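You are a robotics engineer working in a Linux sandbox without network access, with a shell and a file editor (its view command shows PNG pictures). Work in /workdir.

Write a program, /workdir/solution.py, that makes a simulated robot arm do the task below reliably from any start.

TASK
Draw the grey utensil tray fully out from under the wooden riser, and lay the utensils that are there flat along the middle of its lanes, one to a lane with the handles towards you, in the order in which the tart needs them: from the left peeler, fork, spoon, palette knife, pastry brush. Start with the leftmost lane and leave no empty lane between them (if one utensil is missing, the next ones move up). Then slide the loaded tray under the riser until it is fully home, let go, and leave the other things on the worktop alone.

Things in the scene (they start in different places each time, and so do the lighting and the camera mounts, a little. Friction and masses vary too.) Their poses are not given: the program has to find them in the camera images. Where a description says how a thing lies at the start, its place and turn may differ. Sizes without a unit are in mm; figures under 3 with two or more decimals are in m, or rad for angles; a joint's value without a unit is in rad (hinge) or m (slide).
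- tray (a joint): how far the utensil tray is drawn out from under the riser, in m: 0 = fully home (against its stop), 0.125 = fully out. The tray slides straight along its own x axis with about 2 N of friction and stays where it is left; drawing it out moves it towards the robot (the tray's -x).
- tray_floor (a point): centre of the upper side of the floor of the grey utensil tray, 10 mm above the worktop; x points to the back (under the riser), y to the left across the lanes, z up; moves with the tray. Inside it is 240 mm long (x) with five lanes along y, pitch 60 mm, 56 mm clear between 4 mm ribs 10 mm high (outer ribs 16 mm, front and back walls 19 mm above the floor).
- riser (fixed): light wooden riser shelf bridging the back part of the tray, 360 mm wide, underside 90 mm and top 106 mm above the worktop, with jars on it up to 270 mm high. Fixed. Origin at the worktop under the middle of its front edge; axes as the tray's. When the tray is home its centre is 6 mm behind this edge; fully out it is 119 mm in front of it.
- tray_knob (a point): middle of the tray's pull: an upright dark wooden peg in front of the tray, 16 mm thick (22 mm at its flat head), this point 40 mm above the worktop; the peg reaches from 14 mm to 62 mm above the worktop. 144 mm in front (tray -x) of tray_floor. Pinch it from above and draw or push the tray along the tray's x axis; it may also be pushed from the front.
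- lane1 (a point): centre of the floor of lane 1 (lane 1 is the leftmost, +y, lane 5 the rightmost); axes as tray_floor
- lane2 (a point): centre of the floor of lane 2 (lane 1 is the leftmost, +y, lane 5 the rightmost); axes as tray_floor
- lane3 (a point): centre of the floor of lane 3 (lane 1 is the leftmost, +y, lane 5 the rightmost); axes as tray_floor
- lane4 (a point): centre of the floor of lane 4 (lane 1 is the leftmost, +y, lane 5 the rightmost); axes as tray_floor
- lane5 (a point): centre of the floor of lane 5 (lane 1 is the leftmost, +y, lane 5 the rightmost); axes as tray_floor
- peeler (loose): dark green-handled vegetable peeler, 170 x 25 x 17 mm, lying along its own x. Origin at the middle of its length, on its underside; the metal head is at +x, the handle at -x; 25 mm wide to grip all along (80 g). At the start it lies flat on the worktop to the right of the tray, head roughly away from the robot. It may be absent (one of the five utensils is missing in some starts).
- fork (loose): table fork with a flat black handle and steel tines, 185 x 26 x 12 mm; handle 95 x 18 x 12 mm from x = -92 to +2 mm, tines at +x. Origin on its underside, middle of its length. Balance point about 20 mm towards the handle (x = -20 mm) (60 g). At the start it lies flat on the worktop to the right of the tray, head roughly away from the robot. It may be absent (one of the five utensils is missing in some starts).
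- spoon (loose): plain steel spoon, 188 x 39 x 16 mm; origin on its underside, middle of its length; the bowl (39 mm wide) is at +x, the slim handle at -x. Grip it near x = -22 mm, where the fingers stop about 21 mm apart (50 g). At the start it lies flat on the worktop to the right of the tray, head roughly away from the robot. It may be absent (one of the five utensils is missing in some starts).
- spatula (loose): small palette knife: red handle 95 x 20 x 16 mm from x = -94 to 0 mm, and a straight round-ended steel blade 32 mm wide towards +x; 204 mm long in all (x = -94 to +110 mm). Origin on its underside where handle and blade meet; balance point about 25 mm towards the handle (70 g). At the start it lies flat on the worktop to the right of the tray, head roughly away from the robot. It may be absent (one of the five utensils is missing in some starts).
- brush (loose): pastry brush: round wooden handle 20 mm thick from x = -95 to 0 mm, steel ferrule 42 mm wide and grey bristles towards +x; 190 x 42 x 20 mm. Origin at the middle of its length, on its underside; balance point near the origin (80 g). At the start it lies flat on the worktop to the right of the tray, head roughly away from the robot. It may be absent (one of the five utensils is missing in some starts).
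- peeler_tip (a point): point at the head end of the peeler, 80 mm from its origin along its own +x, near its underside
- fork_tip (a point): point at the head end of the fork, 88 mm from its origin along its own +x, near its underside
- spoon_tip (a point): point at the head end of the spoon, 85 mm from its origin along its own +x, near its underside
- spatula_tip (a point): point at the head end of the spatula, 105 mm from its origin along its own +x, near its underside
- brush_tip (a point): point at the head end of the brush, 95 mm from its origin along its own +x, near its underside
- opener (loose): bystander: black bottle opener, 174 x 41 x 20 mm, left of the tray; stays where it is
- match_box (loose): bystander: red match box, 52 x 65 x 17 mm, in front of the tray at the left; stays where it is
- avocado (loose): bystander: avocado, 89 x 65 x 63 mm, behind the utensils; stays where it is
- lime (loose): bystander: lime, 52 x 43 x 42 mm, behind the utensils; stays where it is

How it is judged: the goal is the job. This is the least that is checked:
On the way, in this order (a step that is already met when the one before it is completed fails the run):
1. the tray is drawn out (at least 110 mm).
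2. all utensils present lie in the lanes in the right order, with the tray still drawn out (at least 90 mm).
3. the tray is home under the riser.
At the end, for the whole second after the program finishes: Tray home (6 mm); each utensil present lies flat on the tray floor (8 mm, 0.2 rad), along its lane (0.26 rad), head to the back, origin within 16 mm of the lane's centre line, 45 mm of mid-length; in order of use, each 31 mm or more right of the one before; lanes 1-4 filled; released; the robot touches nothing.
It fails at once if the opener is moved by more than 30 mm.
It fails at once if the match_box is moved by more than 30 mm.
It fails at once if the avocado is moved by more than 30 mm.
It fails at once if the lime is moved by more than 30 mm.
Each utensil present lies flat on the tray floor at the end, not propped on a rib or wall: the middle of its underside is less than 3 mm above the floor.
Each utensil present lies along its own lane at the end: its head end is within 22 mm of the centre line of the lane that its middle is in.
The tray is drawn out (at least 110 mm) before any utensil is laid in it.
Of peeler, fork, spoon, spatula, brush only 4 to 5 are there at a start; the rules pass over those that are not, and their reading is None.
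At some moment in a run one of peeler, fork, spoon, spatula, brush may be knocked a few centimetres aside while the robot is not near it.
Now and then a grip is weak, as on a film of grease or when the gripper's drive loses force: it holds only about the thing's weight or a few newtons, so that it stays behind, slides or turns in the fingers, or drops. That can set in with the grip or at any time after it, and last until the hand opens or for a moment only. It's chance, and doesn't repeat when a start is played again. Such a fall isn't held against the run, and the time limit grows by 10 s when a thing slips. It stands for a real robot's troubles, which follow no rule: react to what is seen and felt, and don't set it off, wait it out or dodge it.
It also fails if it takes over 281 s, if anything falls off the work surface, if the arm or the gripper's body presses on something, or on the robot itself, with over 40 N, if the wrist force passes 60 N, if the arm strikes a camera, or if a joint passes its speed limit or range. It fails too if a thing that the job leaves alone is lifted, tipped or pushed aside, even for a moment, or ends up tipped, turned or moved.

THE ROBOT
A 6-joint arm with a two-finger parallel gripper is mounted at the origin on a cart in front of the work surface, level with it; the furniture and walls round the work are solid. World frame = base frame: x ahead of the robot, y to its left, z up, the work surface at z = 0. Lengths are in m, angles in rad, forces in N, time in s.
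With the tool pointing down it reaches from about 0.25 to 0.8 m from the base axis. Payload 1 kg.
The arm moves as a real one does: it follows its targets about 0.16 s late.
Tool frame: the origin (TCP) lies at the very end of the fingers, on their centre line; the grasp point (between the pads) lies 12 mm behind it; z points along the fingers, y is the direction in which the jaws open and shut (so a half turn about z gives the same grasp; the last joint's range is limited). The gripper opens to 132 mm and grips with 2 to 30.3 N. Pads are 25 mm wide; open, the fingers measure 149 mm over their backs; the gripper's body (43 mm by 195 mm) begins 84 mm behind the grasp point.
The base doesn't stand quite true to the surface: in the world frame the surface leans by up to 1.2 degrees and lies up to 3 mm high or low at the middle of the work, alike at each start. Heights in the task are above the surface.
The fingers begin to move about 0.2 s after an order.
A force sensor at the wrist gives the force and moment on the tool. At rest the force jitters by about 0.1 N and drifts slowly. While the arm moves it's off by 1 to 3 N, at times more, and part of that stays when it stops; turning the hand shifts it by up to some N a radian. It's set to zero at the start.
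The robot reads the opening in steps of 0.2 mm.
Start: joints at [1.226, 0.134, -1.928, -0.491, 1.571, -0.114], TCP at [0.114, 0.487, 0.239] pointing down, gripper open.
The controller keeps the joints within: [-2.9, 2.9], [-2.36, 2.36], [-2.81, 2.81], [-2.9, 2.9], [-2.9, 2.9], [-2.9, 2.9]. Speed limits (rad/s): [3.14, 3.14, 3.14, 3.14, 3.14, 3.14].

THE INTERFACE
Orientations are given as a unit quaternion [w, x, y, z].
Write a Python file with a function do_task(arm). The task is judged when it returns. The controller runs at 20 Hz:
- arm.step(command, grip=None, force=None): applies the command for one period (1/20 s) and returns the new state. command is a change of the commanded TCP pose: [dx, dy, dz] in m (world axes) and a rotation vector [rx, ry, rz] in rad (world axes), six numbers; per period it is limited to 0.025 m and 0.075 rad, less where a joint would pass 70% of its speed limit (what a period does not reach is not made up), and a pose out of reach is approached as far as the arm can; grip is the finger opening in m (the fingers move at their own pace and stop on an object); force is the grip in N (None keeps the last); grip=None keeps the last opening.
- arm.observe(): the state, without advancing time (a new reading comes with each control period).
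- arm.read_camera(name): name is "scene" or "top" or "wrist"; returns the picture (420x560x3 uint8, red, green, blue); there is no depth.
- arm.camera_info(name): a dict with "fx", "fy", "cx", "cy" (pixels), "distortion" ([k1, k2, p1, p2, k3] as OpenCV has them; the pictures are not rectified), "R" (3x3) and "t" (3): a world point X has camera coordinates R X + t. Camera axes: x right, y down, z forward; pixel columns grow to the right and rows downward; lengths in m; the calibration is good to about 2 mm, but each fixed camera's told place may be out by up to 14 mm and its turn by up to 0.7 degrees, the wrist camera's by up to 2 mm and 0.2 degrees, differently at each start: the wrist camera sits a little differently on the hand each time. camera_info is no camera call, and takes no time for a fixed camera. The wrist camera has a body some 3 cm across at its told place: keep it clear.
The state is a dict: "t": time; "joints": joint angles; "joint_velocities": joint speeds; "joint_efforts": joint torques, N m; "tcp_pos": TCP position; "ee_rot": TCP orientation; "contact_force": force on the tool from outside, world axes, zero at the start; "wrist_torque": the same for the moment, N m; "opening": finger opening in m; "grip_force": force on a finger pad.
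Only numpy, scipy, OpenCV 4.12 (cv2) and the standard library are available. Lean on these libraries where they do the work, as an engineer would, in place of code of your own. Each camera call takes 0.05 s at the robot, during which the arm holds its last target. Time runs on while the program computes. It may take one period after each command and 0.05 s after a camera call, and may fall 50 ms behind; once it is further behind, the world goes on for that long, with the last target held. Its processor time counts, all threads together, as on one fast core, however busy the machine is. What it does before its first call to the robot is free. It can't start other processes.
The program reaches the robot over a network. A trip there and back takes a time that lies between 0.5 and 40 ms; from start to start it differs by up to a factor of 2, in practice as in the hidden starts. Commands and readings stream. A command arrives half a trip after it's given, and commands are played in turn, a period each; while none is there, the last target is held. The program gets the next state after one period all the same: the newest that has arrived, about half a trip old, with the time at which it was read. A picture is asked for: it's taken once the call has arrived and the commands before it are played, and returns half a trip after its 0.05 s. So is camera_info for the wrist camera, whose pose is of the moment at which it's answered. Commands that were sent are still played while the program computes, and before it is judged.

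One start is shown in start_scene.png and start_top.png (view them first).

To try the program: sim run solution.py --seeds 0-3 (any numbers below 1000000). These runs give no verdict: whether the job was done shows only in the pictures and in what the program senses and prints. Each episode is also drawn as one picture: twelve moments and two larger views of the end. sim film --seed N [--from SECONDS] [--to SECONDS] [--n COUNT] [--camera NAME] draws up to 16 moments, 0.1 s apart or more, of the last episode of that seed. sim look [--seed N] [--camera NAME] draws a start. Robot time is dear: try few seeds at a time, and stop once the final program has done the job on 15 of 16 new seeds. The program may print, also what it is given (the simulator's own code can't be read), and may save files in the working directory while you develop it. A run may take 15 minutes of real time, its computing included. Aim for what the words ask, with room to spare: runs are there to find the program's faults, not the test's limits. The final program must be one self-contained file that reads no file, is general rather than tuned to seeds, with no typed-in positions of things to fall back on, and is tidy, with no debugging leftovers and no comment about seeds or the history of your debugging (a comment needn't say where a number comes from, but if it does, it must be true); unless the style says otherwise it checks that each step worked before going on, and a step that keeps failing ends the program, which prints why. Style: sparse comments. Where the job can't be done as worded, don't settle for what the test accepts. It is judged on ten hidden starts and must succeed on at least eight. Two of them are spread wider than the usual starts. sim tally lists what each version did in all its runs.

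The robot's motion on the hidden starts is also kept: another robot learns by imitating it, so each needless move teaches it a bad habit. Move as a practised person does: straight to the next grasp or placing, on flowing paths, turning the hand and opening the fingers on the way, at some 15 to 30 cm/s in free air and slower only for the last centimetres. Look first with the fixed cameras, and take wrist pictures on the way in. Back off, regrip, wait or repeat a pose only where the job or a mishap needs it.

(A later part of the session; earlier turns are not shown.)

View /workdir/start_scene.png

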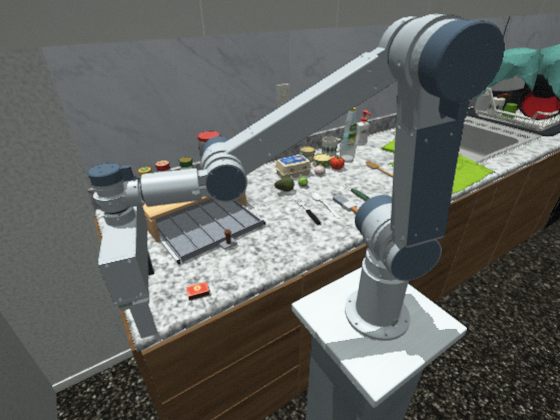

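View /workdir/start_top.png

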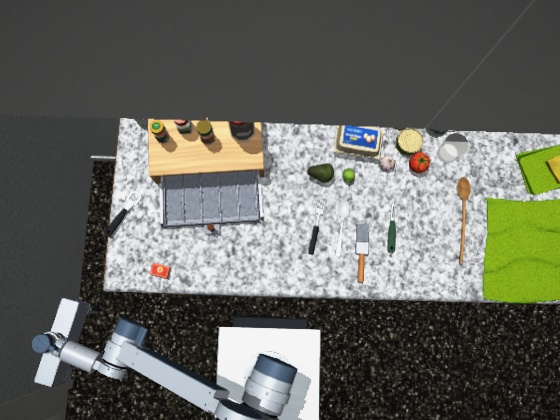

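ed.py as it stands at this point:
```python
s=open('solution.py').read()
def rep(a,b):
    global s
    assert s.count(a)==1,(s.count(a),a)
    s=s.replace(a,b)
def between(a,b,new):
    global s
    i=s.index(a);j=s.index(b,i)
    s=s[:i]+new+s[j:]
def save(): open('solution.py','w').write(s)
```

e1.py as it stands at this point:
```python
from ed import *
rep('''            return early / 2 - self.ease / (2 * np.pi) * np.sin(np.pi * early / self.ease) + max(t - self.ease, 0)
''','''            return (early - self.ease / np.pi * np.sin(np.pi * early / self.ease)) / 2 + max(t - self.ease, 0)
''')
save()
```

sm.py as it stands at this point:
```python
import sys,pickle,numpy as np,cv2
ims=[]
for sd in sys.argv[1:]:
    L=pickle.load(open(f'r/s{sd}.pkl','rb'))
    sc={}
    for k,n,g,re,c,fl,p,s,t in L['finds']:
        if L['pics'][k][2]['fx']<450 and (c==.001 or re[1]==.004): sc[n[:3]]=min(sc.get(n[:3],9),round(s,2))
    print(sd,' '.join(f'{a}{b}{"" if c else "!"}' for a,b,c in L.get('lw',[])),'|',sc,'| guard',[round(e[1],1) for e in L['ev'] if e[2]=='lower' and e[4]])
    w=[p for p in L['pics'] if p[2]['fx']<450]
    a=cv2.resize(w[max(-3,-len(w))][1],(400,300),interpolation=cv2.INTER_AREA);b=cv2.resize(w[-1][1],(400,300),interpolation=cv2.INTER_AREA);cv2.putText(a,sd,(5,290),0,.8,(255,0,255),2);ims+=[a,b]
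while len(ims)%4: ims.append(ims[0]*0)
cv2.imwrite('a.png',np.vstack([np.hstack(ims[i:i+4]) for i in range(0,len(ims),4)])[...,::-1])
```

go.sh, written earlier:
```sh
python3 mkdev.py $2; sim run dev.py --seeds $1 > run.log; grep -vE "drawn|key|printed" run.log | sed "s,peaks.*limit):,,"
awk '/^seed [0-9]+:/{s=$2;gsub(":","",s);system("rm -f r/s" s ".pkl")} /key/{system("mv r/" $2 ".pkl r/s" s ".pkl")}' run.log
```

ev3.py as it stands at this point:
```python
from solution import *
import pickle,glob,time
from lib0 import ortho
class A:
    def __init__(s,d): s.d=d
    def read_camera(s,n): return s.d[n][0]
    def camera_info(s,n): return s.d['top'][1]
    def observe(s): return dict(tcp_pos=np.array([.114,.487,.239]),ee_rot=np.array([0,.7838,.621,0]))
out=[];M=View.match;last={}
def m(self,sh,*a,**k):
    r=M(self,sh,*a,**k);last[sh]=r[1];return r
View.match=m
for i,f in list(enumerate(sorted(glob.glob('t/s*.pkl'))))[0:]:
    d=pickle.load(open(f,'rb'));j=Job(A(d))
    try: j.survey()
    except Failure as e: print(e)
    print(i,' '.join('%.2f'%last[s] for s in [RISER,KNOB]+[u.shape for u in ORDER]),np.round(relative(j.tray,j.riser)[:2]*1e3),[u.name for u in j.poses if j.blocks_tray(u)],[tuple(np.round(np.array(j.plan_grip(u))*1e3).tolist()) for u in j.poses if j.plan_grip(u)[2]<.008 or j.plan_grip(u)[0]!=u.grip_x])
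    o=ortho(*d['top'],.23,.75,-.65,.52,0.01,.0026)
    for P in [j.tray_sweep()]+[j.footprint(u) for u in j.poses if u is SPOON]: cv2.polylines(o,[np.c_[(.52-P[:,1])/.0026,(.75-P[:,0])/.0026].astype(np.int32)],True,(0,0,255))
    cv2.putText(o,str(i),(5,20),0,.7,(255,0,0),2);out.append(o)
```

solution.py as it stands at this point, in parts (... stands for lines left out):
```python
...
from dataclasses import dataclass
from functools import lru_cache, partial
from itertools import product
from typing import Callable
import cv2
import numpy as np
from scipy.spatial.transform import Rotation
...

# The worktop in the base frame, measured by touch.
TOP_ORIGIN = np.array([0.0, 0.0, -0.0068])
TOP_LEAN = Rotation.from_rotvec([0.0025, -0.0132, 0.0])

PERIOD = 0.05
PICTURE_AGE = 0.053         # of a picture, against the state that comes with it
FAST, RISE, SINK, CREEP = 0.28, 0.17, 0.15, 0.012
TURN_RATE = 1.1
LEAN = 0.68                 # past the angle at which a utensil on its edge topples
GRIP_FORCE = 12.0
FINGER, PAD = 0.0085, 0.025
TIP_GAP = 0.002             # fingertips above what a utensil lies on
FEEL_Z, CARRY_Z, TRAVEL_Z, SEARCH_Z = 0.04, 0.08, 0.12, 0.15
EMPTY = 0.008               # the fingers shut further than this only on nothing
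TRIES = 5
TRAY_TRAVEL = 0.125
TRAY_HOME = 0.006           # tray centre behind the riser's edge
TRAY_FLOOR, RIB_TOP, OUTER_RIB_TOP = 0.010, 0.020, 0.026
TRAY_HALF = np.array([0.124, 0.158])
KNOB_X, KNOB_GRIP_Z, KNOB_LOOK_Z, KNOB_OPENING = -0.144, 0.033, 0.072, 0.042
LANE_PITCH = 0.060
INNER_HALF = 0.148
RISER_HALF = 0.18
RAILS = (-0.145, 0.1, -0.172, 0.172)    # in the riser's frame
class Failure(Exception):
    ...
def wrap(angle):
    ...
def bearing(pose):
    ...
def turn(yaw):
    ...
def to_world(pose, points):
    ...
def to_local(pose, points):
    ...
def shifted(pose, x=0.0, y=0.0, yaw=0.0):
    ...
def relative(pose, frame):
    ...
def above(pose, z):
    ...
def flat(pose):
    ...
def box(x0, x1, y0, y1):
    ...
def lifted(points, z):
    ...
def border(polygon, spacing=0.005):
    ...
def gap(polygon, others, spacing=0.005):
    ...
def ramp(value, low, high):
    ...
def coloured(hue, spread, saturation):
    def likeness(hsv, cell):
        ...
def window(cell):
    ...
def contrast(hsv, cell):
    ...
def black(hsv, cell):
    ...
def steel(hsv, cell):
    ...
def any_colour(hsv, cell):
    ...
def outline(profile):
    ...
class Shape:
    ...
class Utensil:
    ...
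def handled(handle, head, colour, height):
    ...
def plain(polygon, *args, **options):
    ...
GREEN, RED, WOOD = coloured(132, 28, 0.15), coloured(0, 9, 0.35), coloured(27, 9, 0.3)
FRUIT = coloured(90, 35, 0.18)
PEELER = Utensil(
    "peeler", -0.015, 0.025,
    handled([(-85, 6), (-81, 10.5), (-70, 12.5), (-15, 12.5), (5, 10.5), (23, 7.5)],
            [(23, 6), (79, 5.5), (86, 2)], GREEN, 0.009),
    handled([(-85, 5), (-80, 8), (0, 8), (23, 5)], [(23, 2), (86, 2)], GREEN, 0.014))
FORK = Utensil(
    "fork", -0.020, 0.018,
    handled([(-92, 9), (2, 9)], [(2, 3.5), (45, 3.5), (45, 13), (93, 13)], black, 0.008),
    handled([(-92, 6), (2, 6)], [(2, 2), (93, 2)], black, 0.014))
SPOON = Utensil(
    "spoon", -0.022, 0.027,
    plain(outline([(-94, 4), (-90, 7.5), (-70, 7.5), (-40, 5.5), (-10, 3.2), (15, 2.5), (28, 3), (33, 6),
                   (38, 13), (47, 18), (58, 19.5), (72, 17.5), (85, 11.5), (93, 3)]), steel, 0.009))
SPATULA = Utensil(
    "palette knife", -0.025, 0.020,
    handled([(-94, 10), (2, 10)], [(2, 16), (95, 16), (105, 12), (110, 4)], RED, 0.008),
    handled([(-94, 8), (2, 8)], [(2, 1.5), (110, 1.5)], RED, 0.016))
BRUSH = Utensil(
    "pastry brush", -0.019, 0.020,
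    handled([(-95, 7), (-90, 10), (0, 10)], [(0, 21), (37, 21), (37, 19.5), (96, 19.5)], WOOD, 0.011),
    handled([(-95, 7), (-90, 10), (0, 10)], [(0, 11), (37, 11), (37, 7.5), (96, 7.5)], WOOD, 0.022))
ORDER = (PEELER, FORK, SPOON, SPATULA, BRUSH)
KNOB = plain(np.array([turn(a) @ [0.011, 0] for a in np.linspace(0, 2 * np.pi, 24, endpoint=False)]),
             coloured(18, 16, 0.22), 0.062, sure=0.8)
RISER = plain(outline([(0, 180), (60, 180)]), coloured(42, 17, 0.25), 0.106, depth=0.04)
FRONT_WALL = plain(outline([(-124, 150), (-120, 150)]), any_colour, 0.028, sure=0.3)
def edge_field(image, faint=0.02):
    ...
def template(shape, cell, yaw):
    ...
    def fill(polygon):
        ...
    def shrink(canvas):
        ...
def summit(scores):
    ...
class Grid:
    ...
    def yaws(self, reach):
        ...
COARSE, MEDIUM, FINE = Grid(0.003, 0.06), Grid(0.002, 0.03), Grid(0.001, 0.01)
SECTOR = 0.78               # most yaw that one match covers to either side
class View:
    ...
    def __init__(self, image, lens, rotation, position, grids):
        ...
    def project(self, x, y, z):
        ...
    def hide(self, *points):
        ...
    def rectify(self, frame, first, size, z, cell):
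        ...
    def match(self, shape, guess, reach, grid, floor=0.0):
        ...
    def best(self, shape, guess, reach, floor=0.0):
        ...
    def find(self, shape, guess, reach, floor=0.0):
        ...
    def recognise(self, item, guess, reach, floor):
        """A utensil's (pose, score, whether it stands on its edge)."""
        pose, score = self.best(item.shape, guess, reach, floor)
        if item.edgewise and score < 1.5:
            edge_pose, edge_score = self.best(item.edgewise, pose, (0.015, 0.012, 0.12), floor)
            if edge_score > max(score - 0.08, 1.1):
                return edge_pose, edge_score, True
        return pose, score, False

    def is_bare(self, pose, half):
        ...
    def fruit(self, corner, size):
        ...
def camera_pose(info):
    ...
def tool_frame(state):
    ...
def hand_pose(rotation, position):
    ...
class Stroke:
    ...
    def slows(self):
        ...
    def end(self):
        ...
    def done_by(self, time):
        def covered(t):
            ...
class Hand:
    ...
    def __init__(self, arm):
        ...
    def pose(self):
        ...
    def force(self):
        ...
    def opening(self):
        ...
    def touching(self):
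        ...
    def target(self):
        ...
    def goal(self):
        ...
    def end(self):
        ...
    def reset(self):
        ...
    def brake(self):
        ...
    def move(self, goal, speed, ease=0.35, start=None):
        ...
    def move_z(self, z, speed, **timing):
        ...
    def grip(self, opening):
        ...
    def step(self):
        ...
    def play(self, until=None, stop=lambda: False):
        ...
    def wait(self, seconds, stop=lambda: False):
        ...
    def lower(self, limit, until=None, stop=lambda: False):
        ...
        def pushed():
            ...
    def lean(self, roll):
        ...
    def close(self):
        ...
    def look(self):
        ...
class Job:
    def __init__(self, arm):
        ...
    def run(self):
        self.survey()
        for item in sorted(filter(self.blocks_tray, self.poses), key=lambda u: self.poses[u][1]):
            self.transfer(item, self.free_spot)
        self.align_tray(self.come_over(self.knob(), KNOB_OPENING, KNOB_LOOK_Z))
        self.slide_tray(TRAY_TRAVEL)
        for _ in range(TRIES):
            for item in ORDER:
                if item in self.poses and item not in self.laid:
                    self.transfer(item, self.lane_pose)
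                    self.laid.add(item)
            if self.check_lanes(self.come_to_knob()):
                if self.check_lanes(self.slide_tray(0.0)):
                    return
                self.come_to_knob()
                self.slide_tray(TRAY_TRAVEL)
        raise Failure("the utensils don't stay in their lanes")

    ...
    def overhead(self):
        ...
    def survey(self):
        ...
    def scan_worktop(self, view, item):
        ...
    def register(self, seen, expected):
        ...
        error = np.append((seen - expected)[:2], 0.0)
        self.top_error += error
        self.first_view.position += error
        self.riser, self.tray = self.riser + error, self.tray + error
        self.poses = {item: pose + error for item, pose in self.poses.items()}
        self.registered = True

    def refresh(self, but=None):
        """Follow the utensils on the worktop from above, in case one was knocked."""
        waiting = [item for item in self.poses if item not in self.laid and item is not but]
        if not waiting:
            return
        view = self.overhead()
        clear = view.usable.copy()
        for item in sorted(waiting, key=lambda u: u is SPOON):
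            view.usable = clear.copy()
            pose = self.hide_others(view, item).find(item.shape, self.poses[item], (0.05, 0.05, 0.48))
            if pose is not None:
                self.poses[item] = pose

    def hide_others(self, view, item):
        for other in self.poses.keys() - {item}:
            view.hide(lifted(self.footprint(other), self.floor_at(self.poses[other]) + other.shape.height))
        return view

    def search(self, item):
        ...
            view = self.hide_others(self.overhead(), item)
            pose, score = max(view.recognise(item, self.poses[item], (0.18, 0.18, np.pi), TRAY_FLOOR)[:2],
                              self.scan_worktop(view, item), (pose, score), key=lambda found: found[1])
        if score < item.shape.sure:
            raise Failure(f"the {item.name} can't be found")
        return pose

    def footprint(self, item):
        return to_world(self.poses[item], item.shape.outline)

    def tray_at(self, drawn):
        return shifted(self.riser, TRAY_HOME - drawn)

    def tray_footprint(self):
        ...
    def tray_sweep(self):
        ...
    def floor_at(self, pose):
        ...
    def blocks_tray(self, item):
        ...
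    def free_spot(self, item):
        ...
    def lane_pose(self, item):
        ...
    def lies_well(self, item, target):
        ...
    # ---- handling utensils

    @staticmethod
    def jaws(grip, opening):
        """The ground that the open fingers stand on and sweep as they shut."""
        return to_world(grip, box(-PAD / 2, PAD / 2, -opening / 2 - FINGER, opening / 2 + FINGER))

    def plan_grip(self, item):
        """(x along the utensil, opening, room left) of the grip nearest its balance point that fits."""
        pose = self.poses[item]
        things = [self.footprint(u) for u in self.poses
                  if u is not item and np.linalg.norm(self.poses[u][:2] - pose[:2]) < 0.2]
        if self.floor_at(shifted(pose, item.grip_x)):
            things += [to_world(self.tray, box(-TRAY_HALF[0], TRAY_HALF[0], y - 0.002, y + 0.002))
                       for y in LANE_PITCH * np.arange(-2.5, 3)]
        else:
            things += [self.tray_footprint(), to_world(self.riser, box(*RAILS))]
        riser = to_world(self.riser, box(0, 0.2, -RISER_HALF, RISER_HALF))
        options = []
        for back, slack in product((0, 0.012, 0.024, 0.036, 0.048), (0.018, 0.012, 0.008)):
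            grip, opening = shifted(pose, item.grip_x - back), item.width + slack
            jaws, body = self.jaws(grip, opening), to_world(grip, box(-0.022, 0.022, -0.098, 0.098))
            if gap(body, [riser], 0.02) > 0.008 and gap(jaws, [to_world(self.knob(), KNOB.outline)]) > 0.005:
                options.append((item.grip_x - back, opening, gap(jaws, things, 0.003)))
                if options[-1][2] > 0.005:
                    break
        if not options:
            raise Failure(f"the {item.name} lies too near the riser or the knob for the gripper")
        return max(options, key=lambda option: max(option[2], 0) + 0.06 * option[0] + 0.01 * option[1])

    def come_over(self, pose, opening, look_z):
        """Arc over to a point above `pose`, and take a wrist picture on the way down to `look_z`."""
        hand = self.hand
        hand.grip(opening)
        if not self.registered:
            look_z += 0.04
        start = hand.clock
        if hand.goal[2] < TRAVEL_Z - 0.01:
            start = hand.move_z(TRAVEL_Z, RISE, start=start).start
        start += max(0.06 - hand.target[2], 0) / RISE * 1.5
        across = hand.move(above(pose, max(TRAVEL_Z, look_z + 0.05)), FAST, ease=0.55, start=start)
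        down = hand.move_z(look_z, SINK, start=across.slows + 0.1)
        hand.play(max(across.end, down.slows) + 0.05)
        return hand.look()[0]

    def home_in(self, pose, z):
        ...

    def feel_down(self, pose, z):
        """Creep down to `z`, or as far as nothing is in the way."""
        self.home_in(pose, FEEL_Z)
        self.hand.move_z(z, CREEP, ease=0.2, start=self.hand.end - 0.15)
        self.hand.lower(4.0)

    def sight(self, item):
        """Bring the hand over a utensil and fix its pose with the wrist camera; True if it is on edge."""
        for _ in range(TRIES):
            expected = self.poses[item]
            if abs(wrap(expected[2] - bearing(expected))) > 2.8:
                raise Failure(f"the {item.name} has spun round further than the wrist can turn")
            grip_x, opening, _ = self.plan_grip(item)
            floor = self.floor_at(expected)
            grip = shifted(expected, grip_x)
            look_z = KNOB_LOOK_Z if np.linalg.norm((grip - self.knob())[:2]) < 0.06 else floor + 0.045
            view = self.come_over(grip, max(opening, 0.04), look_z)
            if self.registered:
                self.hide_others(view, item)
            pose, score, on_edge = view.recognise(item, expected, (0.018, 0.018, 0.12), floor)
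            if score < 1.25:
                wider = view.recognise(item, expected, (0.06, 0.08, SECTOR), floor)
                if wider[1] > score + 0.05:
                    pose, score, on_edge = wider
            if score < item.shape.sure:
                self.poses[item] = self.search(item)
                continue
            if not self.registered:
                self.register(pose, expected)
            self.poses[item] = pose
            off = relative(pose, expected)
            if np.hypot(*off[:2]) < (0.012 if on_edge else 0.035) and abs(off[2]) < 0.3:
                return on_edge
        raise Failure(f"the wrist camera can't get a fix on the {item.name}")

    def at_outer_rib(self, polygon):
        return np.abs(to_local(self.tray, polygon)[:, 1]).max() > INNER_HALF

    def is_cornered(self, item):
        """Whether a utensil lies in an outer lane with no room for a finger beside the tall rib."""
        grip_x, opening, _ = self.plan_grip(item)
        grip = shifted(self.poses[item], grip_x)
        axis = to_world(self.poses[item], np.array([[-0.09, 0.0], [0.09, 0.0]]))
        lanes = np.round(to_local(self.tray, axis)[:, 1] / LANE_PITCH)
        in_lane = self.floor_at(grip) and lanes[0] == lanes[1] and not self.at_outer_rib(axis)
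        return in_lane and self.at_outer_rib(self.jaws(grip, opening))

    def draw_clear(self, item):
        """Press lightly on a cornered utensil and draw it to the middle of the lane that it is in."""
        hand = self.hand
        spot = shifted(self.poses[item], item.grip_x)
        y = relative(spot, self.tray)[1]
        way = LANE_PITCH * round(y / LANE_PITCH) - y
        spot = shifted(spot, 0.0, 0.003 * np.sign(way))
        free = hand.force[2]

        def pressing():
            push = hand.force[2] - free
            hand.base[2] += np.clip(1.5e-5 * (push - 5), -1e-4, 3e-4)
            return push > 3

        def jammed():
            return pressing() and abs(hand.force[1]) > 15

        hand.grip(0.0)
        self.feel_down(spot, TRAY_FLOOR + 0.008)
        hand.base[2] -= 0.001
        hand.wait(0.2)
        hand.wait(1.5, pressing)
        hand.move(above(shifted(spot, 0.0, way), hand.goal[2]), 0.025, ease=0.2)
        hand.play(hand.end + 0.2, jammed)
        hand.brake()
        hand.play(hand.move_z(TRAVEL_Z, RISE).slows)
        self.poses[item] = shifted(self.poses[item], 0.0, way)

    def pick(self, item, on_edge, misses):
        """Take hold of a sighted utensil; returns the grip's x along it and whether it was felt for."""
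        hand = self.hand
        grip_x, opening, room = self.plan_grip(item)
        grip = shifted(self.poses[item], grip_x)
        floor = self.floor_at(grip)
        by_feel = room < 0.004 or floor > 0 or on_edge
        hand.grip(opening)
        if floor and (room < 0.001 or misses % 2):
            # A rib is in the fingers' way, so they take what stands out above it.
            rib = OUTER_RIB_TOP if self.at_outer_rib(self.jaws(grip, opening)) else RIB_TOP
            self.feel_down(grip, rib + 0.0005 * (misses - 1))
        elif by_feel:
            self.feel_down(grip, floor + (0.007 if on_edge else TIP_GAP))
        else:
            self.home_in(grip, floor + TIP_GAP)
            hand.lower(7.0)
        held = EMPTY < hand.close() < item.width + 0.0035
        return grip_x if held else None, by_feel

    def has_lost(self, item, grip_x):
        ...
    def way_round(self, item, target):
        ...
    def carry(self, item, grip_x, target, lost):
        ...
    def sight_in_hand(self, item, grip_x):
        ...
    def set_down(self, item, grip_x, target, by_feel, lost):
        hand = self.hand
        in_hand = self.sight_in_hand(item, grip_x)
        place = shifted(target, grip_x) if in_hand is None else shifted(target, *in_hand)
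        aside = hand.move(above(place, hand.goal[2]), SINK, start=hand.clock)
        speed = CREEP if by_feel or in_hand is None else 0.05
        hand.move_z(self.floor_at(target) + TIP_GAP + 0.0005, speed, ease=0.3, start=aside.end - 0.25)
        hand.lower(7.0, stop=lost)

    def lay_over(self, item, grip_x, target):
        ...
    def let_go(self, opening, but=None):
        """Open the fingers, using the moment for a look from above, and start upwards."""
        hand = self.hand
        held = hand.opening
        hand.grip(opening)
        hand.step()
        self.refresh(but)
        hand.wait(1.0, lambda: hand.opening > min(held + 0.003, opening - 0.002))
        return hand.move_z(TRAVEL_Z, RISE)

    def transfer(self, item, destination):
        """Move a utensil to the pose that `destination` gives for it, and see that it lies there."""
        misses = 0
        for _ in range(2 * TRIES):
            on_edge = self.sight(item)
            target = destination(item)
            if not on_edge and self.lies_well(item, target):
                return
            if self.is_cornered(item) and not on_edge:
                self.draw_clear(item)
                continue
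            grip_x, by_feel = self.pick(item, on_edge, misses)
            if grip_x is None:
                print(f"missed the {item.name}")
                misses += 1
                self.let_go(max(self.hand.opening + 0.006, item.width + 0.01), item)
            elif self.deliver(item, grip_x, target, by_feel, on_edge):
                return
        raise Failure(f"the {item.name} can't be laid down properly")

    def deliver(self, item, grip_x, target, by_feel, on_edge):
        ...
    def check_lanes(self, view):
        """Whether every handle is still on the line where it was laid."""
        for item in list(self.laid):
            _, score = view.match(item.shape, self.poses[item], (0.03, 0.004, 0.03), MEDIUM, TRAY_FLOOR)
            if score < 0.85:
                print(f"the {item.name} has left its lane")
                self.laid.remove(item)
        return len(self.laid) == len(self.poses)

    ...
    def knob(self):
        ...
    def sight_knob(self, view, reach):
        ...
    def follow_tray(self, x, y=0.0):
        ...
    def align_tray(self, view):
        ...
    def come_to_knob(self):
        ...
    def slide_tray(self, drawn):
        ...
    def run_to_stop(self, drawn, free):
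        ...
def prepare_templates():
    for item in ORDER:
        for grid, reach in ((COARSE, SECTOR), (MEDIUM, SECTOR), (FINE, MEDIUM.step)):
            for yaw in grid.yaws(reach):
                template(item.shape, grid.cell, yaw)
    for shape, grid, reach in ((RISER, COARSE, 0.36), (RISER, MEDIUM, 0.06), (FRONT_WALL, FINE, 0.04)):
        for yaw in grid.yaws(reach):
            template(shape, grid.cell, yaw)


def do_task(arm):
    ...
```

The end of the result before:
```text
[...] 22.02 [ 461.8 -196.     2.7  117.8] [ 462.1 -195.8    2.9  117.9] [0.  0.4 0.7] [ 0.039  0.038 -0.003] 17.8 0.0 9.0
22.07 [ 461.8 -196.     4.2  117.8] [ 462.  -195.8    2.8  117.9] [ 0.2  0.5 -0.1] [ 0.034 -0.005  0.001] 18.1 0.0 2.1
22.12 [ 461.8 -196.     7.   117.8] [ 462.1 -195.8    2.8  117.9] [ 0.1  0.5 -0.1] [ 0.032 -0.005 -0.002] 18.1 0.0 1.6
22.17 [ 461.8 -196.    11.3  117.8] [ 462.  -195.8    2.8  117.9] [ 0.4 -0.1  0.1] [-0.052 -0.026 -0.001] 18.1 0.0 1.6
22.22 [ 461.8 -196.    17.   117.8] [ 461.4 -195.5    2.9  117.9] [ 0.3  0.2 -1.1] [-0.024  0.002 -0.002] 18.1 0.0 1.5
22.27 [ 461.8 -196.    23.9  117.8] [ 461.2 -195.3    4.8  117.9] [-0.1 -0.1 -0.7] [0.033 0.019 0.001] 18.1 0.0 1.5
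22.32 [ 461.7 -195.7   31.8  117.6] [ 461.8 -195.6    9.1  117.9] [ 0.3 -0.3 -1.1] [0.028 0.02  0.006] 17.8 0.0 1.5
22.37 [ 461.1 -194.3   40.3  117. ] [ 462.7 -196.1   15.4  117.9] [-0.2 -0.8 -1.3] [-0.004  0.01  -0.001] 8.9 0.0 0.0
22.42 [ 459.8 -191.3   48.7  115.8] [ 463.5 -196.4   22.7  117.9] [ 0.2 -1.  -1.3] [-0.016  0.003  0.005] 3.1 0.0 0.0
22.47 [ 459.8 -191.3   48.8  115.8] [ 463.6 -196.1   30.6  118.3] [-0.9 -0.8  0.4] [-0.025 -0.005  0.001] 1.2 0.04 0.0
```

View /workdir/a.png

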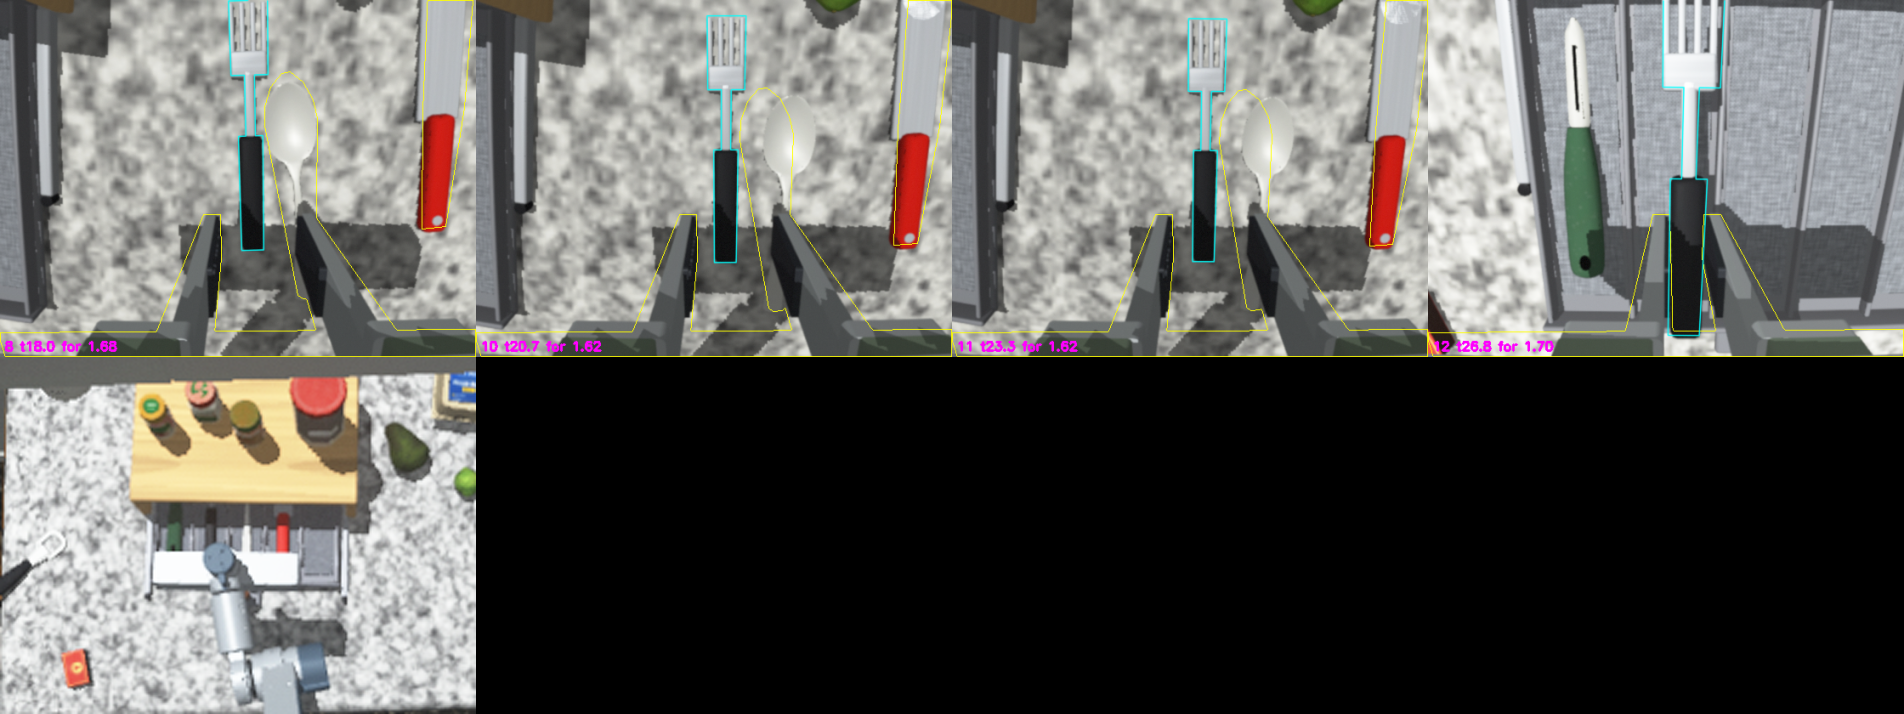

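```bash
cd /workdir && cp solution.py sol_v21.py && cat > e1.py <<'E'
from ed import *
rep('''            for item in ORDER:
                if item in self.poses and item not in self.laid:
                    self.transfer(item, self.lane_pose)
                    self.laid.add(item)
''','''            while len(self.laid) < len(self.poses):
                item = self.next_up()
                self.transfer(item, self.lane_pose)
                self.laid.add(item)
''')
rep('''        return to_world(self.poses[item], item.shape.outline)

''','''        points = item.shape.outline
        if item is SPOON:   # the fingers meet it along its convex hull
            points = points[cv2.convexHull(points.astype(np.float32), returnPoints=False)[:, 0]]
        return to_world(self.poses[item], points)

''')
between('    def plan_grip(','        riser = to_world(self.riser, box(0, 0.2','''    def obstacles(self, item):
        """Outlines of what a finger could land on beside a utensil."""
        pose = self.poses[item]
        things = [self.footprint(u) for u in self.poses
                  if u is not item and np.linalg.norm(self.poses[u][:2] - pose[:2]) < 0.2]
        if self.floor_at(shifted(pose, item.grip_x)):
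            return things + [to_world(self.tray, box(-TRAY_HALF[0], TRAY_HALF[0], y - 0.002, y + 0.002))
                             for y in LANE_PITCH * np.arange(-2.5, 3)]
        return things + [self.tray_footprint(), to_world(self.riser, box(*RAILS))]

    def plan_grip(self, item):
        """(x along the utensil, opening, room left) of the grip nearest its balance point that fits."""
        pose, things = self.poses[item], self.obstacles(item)
''')
rep('''    def come_over(self''','''    def next_up(self):
        """The next utensil in order of use; one that is hemmed in waits until its neighbours are gone."""
        waiting = [u for u in ORDER if u in self.poses and u not in self.laid]
        for item in waiting:
            grip_x, _, room = self.plan_grip(item)
            if grip_x == item.grip_x and room > 0.005:
                return item
        return max(waiting, key=lambda u: self.plan_grip(u)[2])

    def come_over(self''')
between('    def is_cornered(','        spot = shifted(spot, 0.0, 0.003','''    def way_clear(self, item):
        """How far sideways a utensil has to go before a finger fits on each side; 0 if it can be taken."""
        grip_x, opening, room = self.plan_grip(item)
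        grip = shifted(self.poses[item], grip_x)
        if not self.floor_at(grip):
            def room_at(way):
                return gap(self.jaws(shifted(grip, 0.0, way), opening), self.obstacles(item))
            return 0.0 if room > 0.001 else max(-0.02, 0.02, key=room_at)
        axis = to_world(self.poses[item], np.array([[-0.09, 0.0], [0.09, 0.0]]))
        lanes = np.round(to_local(self.tray, axis)[:, 1] / LANE_PITCH)
        in_lane = lanes[0] == lanes[1] and not self.at_outer_rib(axis)
        if in_lane and self.at_outer_rib(self.jaws(grip, opening)):
            return LANE_PITCH * lanes[0] - relative(grip, self.tray)[1]
        return 0.0

    def draw_clear(self, item, way):
        """Press lightly on a utensil with the shut fingers and draw it sideways."""
        hand = self.hand
        spot = shifted(self.poses[item], item.grip_x)
''')
rep('''        spot = shifted(self.poses[item], item.grip_x)
        spot = shifted(spot, 0.0, 0.003 * np.sign(way))
''','''        spot = shifted(self.poses[item], item.grip_x, 0.003 * np.sign(way))
''')
rep("self.feel_down(spot, TRAY_FLOOR + 0.008)","self.feel_down(spot, self.floor_at(spot) + 0.008)")
rep('''            if self.is_cornered(item) and not on_edge:
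                self.draw_clear(item)
                continue
''','''            way = 0.0 if on_edge else self.way_clear(item)
            if way:
                print(f"no room for a finger beside the {item.name}")
                self.draw_clear(item, way)
                continue
''')
save()
E
python3 e1.py; awk 'length>110{print FILENAME": "FNR": "$0}' solution.py
cat > ev5.py <<'E'
from solution import *
import pickle,glob,time
exec(open('ev3.py').read().split('out=[]')[0].split('import ortho')[1])
tm=0
for i,f in list(enumerate(sorted(glob.glob('t/s*.pkl')))):
    d=pickle.load(open(f,'rb'));j=Job(A(d));j.survey();bl=[u.name for u in j.poses if j.blocks_tray(u)];j.tray=j.tray_at(TRAY_TRAVEL)
    nominal=[u for u in ORDER if u in j.poses];o=[];pl=[]
    while len(j.laid)<len(j.poses):
        t=time.process_time();u=j.next_up();w=j.way_clear(u);tm=max(tm,time.process_time()-t);p=j.plan_grip(u);o.append(u)
        if p[2]<.005 or p[0]!=u.grip_x or w: pl.append((u.name,np.round(np.array(p)*1e3),w))
        j.poses[u]=j.lane_pose(u);j.laid.add(u)
    if o!=nominal or pl or bl: print(i,bl,[u.name[:3] for u in o] if o!=nominal else '',pl)
print(tm)
E
python3 ev5.py
cat > inj4.py <<'E'
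_nu=Job.next_up;_first=[1]
def nu(self):
    if _first[0]:
        _first[0]=0
        best=None
        for a in self.poses:
            for b in self.poses:
                if a is b or a is SPOON: continue
                r=relative(shifted(self.poses[b],b.grip_x-.025),shifted(self.poses[a],a.grip_x-.025))
                c=abs(r[0])*2+abs(r[1])*.5+abs(r[2])*.1
                if best is None or c<best[0]: best=(c,a,b,r)
        _,a,b,r=best
        self.sight(a);way=r[1]-np.sign(r[1])*.018;print('INJ push',a.name,'to',b.name,np.round(r,3))
        self.draw_clear(a,way)
        self.hand.move(above(shifted(self.tray,0,0.1),TRAVEL_Z),FAST);self.hand.play();self.refresh()
        print('INJ',_now[0],[(u.name,np.round(np.array(self.plan_grip(u))*1e3)) for u in (a,b)])
    return _nu(self)
Job.next_up=nu
E
bash go.sh 31,34,35 inj4.py; python3 sm.py 31 34 35; sim tally | tail -2
```

```text
12 ['peeler', 'palette knife']  []
0.0010934410000018602
seed 31: ran (69.28 s, 1.73 s of it while the program computed)
   {'wrist_N': 28.43, 'joint_speed': 0.29}
    INJ push palette knife to peeler [0.02  0.126 0.053]
    INJ 19.0 [('palette knife', array([-25.,  38., -12.])), ('peeler', array([-15.,  43., -15.]))]
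seed 34: ran (63.93 s, 1.12 s of it while the program computed)
   {'wrist_N': 20.97, 'joint_speed': 0.29}
    INJ push pastry brush to fork [ 0.008 -0.066 -0.094]
    INJ 17.65 [('pastry brush', array([-19.,  38.,  -7.])), ('fork', array([-20.,  36.,  -7.]))]
    no room for a finger beside the fork
seed 35: ran (67.11 s, 3.12 s of it while the program computed)
   {'wrist_N': 59.6, 'joint_speed': 0.34}
    INJ push peeler to pastry brush [0.03  0.247 0.101]
    INJ 24.1917 [('peeler', array([-15.,  43.,   6.])), ('pastry brush', array([-19.,  38.,  26.]))]
3 run
31 for[0, 0, -7] spo[0, 0, 2] pas[-3, 0, 8] pal[-2, 0, 0] pee[-1, 0, -3] | {'kno': 1.28, 'wal': 0.87, 'pal': 0.16, 'for': 1.59, 'spo': 1.13, 'pas': 1.57, 'Epa': 0.24, 'pee': 1.6} | guard [11.7]
34 spo[0, 0, 3] pal[1, 1, 10] for[0, 0, 0] pas[0, 0, -3] | {'kno': 1.57, 'wal': 0.87, 'pas': 1.56, 'spo': 1.27, 'pal': 1.62, 'for': 1.67} | guard [11.7, 32.4, 39.1]
35 pee[0, -1, 3] for[2, 1, 20] spo[0, 0, -13] pas[-4, 0, 10] | {'kno': 1.56, 'wal': 0.82, 'pee': 1.55, 'for': 0.27, 'Efo': 0.16, 'spo': 0.32, 'pas': 1.34} | guard [11.9, 27.2, 30.7, 44.9, 59.9]
version 22, dev.py: 3 runs, on seeds 31,34-35; peak wrist force 60 N, highest fall 0 mm, largest shift of a thing to be left alone 0 mm
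The program as it stands hasn't run.
```

```bash
cd /workdir && for s in 31 34 35; do echo == $s; python3 an.py $s e | grep -v -E "lower|let_go|in_hand|close" | cut -c1-90; done; python3 - <<'E'
import pickle,numpy as np
L=pickle.load(open('/workdir/r/s35.pkl','rb'))
F=[(np.linalg.norm(s[2]['contact_force']),s[2]['t']) for s in L['steps']];print(sorted(F)[-6:])
E
python3 an.py 35 p 8 48
```

View /workdir/a.png

```text
== 31
0.00-0.00 survey -> None
3.33-7.08 slide_tray 0.125 -> None
4.92-6.32 run_to_stop 0.125 [ 0.1564 -0.2663 -0.427 ] -> True
7.08-9.12 sight palette knife -> False
9.12-17.30 draw_clear palette knife 0.10760563747093883 -> None
19.00-22.38 sight fork -> False
22.38-23.62 pick fork False 0 -> (-0.02, False)
23.62-26.87 carry fork -0.02 [ 0.5226  0.2624 -0.0121] -> False
26.87-27.85 set_down fork -0.02 [ 0.5226  0.2624 -0.0121] False -> None
28.73-32.17 sight spoon -> False
32.17-33.40 pick spoon False 0 -> (-0.022, False)
33.40-36.75 carry spoon -0.022 [ 0.5229  0.2023 -0.0121] -> False
36.75-37.73 set_down spoon -0.022 [ 0.5229  0.2023 -0.0121] False -> None
38.61-41.14 sight pastry brush -> False
41.14-42.38 pick pastry brush False 0 -> (-0.019, False)
42.38-45.02 carry pastry brush -0.019 [ 0.5204  0.0824 -0.0121] -> False
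45.02-46.00 set_down pastry brush -0.019 [ 0.5204  0.0824 -0.0121] False -> None
46.88-50.97 sight palette knife -> False
48.27-49.53 search palette knife -> [ 0.4317 -0.1418  0.1843]
50.97-52.20 pick palette knife False 0 -> (-0.025, False)
52.20-54.10 carry palette knife -0.025 [ 0.5136  0.1425 -0.0121] -> False
54.10-55.08 set_down palette knife -0.025 [ 0.5136  0.1425 -0.0121] False -> None
55.96-57.34 sight peeler -> False
57.34-58.57 pick peeler False 0 -> (-0.015, False)
58.57-60.67 carry peeler -0.015 [ 0.5233  0.3224 -0.0121] -> False
60.67-61.65 set_down peeler -0.015 [ 0.5233  0.3224 -0.0121] False -> None
63.88-67.81 slide_tray 0.0 -> None
65.11-66.51 run_to_stop 0.0 [ 0.0094 -0.2938 -0.1931] -> True
== 34
0.00-0.00 survey -> None
3.26-6.82 slide_tray 0.125 -> None
4.78-6.03 run_to_stop 0.125 [-0.003   0.0229 -0.948 ] -> True
6.82-9.43 sight pastry brush -> False
9.43-14.85 draw_clear pastry brush -0.047628956846938464 -> None
17.65-20.08 sight spoon -> False
20.08-21.30 pick spoon False 0 -> (-0.022, False)
21.30-23.65 carry spoon -0.022 [0.4725 0.2419 0.0332] -> False
23.65-24.62 set_down spoon -0.022 [0.4725 0.2419 0.0332] False -> None
25.48-27.91 sight palette knife -> False
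27.91-29.12 pick palette knife False 0 -> (-0.025, False)
29.12-31.48 carry palette knife -0.025 [0.4659 0.1817 0.0332] -> False
31.48-32.39 set_down palette knife -0.025 [0.4659 0.1817 0.0332] False -> None
33.26-36.17 sight fork -> False
36.17-41.19 draw_clear fork -0.02 -> None
41.19-41.94 sight fork -> False
41.94-43.16 pick fork False 0 -> (-0.02, False)
43.16-46.66 carry fork -0.02 [0.4695 0.3019 0.0332] -> False
46.66-47.62 set_down fork -0.02 [0.4695 0.3019 0.0332] False -> None
48.50-51.72 sight pastry brush -> False
51.72-52.93 pick pastry brush False 0 -> (-0.019, False)
52.93-55.63 carry pastry brush -0.019 [0.4754 0.122  0.0332] -> False
55.63-56.60 set_down pastry brush -0.019 [0.4754 0.122  0.0332] False -> None
58.67-62.48 slide_tray 0.0 -> None
59.83-61.18 run_to_stop 0.0 [-0.4557  0.5764 -0.6657] -> True
== 35
0.00-0.00 survey -> None
3.21-6.85 slide_tray 0.125 -> None
4.72-6.08 run_to_stop 0.125 [-0.7977  0.0703 -0.5953] -> True
6.85-9.57 sight peeler -> False
9.57-22.34 draw_clear peeler 0.22870295310000002 -> None
24.19-26.47 sight peeler -> False
26.47-27.58 pick peeler False 0 -> (-0.015, False)
27.58-29.98 carry peeler -0.015 [0.438 0.275 0.107] -> False
29.98-30.70 set_down peeler -0.015 [0.438 0.275 0.107] False -> None
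31.57-39.80 sight fork -> False
34.48-35.73 search fork -> [ 0.32   -0.3956 -1.885 ]
39.80-41.02 pick fork False 0 -> (-0.02, False)
41.02-43.97 carry fork -0.02 [0.4444 0.2154 0.107 ] -> False
43.97-44.89 set_down fork -0.02 [0.4444 0.2154 0.107 ] False -> None
45.76-49.38 sight spoon -> False
49.38-50.84 pick spoon False 0 -> (-0.057999999999999996, False)
50.84-52.74 carry spoon -0.057999999999999996 [0.4518 0.1558 0.107 ] -> False
52.74-53.71 set_down spoon -0.057999999999999996 [0.4518 0.1558 0.107 ] False -> None
54.58-56.19 sight pastry brush -> False
56.19-57.41 pick pastry brush False 0 -> (-0.019, False)
57.41-58.91 carry pastry brush -0.019 [0.4573 0.096  0.107 ] -> False
58.91-59.88 set_down pastry brush -0.019 [0.4573 0.096  0.107 ] False -> None
61.95-65.67 slide_tray 0.0 -> None
63.12-64.37 run_to_stop 0.0 [-0.3769  0.0057 -0.5209] -> True
[(np.float64(24.396460904739513), 6.125), (np.float64(24.71644102106052), 27.3333), (np.float64(28.561927092998925), 30.75), (np.float64(56.16067260998632), 27.1833), (np.float64(56.945235836194485), 27.2833), (np.float64(62.50941130206804), 27.2333)]
```

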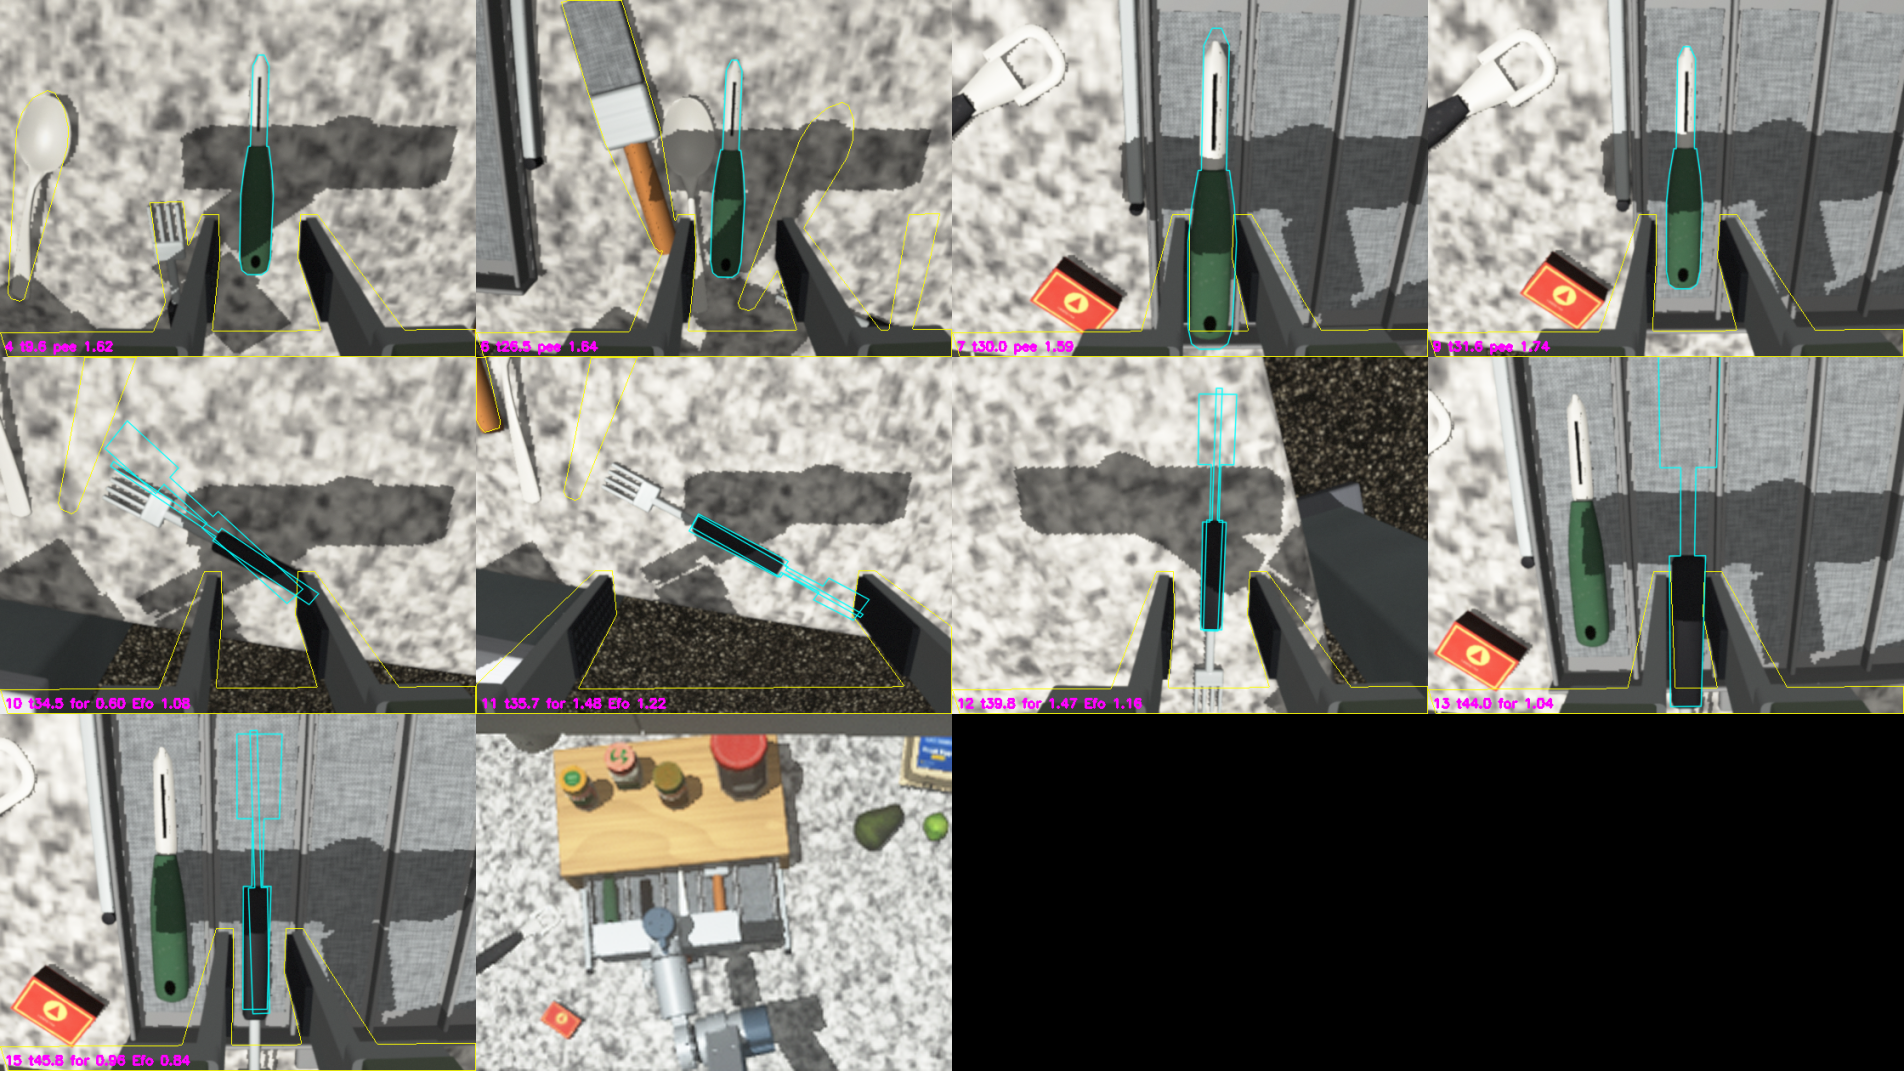

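```bash
cd /workdir && python3 an.py 35 s 26.95 27.45 | cut -c1-110; cat > e1.py <<'E'
from ed import *
rep('''FAST, RISE, SINK, CREEP = 0.28, 0.17, 0.15, 0.012''','''FAST, RISE, SINK, SLOW, CREEP = 0.28, 0.17, 0.15, 0.04, 0.012''')
rep('''            self.home_in(grip, floor + TIP_GAP)
            hand.lower(7.0)
''','''            self.home_in(grip, floor + 0.027)
            hand.move_z(floor + TIP_GAP, SLOW)
            hand.lower(7.0)
''')
rep("speed = CREEP if by_feel or in_hand is None else 0.05","speed = CREEP if by_feel or in_hand is None else SLOW")
between('    def refresh(','    def hide_others','''    def refresh(self, view, but=None):
        """Follow the utensils that wait for their turn, in case one was knocked."""
        clear = view.usable.copy()
        for item in sorted(self.waiting(), key=lambda u: u is SPOON):
            if item is not but:
                pose = self.hide_others(view, item).find(item.shape, self.poses[item], (0.08, 0.08, 0.48))
                view.usable = clear.copy()
                if pose is not None:
                    self.poses[item] = pose

''')
rep('''    def footprint(self, item):''','''    def waiting(self):
        return [item for item in ORDER if item in self.poses and item not in self.laid]

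    def footprint(self, item):''')
rep('''        waiting = [u for u in ORDER if u in self.poses and u not in self.laid]
        for item in waiting:
''','''        for item in self.waiting():
''')
rep("max(waiting, key","max(self.waiting(), key")
rep("while len(self.laid) < len(self.poses):","while self.waiting():")
rep("        return len(self.laid) == len(self.poses)","        return not self.waiting()")
rep('''        self.refresh(but)
''','''        if set(self.waiting()) - {but}:
            self.refresh(self.overhead(), but)
''')
rep("    def sight(self, item):","    def sight(self, item, wary):")
rep('''            if self.registered:
                self.hide_others(view, item)
''','''            if wary:
                self.refresh(view, item)
            if self.registered:
                self.hide_others(view, item)
''')
rep("on_edge = self.sight(item)","on_edge = self.sight(item, wary=misses > 0)")
rep('''        pose, score = self.best(item.shape, guess, reach, floor)
        if item.edgewise''','''        pose, score = self.best(item.shape, guess, reach, floor)
        if reach[2] > SECTOR:
            # A handle looks the same end for end, so both ways round are compared closely.
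            twin = shifted(pose, item.shape.painted[:, 0].min() + item.shape.painted[:, 0].max(), 0.0, np.pi)
            pose, score = max((pose, score), self.best(item.shape, twin, (0.009, 0.006, 0.12), floor),
                              key=lambda found: found[1] + 0.1 * np.cos(found[0][2]))
        if item.edgewise''')
save()
E
python3 e1.py; awk 'length>110{print FILENAME": "FNR": "$0}' solution.py
cat > tw.py <<'E'
import pickle,numpy as np
from solution import *
np.set_printoptions(precision=3,suppress=True)
L=pickle.load(open('r/s35.pkl','rb'))
for k in (10,11,12):
    t,img,lens,R,P,us=L['pics'][k];v=View(img,lens,R,P,(MEDIUM,FINE));v.usable=us
    for fl in (0,.01):
        g=np.array([.32,-.3956,-1.885]);tw=shifted(g,-.09,0,np.pi)
        print(k,fl,'rev',v.best(FORK.shape,g,(.01,.01,.12),fl),'true',v.best(FORK.shape,tw,(.01,.01,.12),fl),'rec',v.recognise(FORK,np.array([.36,-.37,0.]),(.13,.17,np.pi),fl))
E
python3 tw.py
```

```text
26.98 [ 445.4 -160.6   12.6  141.6] [ 446.9 -161.1   33.8  145.5] [0.6 0.2 0.6] [ 0.006  0.01  -0.001] 37.1 0.
27.03 [ 445.4 -160.6    8.1  141.6] [ 446.6 -161.    28.1  144.8] [ 0.5 -0.1  0.5] [-0.003  0.015 -0.004] 37.1
27.08 [ 445.4 -160.6    4.9  141.6] [ 446.  -160.8   22.2  144.4] [-0.6  1.3 -0.8] [0.003 0.021 0.006] 37.1 0.
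27.13 [ 445.4 -160.6    3.   141.6] [ 445.3 -160.5   16.4  144.1] [-0.9  0.8 -1.2] [0.005 0.016 0.003] 37.1 0.
27.18 [ 445.4 -160.6    2.2  141.6] [ 447.9 -161.6   14.7  144.2] [-14.3   3.1  54.2] [1.851 2.801 0.299] 37.1
27.23 [ 447.9 -161.6   15.2  144.2] [ 451.  -163.1   14.8  144.4] [-14.6   3.2  60.7] [1.988 2.929 0.326] 37.1
27.28 [ 447.9 -161.6   15.2  144.2] [ 452.6 -163.9   14.9  144.5] [-13.    3.   55.4] [1.826 2.605 0.283] 37.1
27.33 [ 447.9 -161.6   15.2  144.2] [ 452.5 -163.8   15.2  144.1] [ 4.4 -2.  24.2] [ 0.109 -0.795 -0.104] 37.1
27.38 [ 447.9 -161.6   15.2  144.2] [ 451.1 -163.1   15.5  144. ] [ 2.2 -0.7 10.8] [ 0.098 -0.423 -0.051] 36.9
27.43 [ 447.9 -161.6   15.2  144.2] [ 449.7 -162.3   15.5  144. ] [0.3 1.9 5.7] [ 0.439 -0.043 -0.028] 34.2 0.
10 0 rev (array([ 0.318, -0.396, -1.869]), 1.5131466388702393) true (array([ 0.345, -0.31 ,  1.258]), 1.5782220363616943) rec (array([ 0.345, -0.31 ,  1.258]), 1.5681710243225098, False)
10 0.01 rev (array([ 0.321, -0.396, -1.875]), 1.452000379562378) true (array([ 0.348, -0.31 ,  1.264]), 1.5025913715362549) rec (array([ 0.348, -0.31 ,  1.265]), 1.4658119678497314, False)
11 0 rev (array([ 0.317, -0.396, -1.883]), 1.536164402961731) true (array([ 0.345, -0.31 ,  1.259]), 1.6251163482666016) rec (array([ 0.345, -0.31 ,  1.255]), 1.6214486360549927, False)
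11 0.01 rev (array([ 0.32 , -0.395, -1.882]), 1.463607907295227) true (array([ 0.348, -0.308,  1.268]), 1.4437875747680664) rec (array([ 0.348, -0.308,  1.266]), 1.4468122720718384, False)
12 0 rev (array([ 0.318, -0.395, -1.89 ]), 1.4306155443191528) true (array([ 0.346, -0.31 ,  1.257]), 1.754911184310913) rec (array([ 0.346, -0.31 ,  1.257]), 1.7382478713989258, False)
12 0.01 rev (array([ 0.317, -0.401, -1.891]), 1.369424819946289) true (array([ 0.345, -0.316,  1.255]), 1.6422182321548462) rec (array([ 0.344, -0.316,  1.263]), 1.6365513801574707, False)
```

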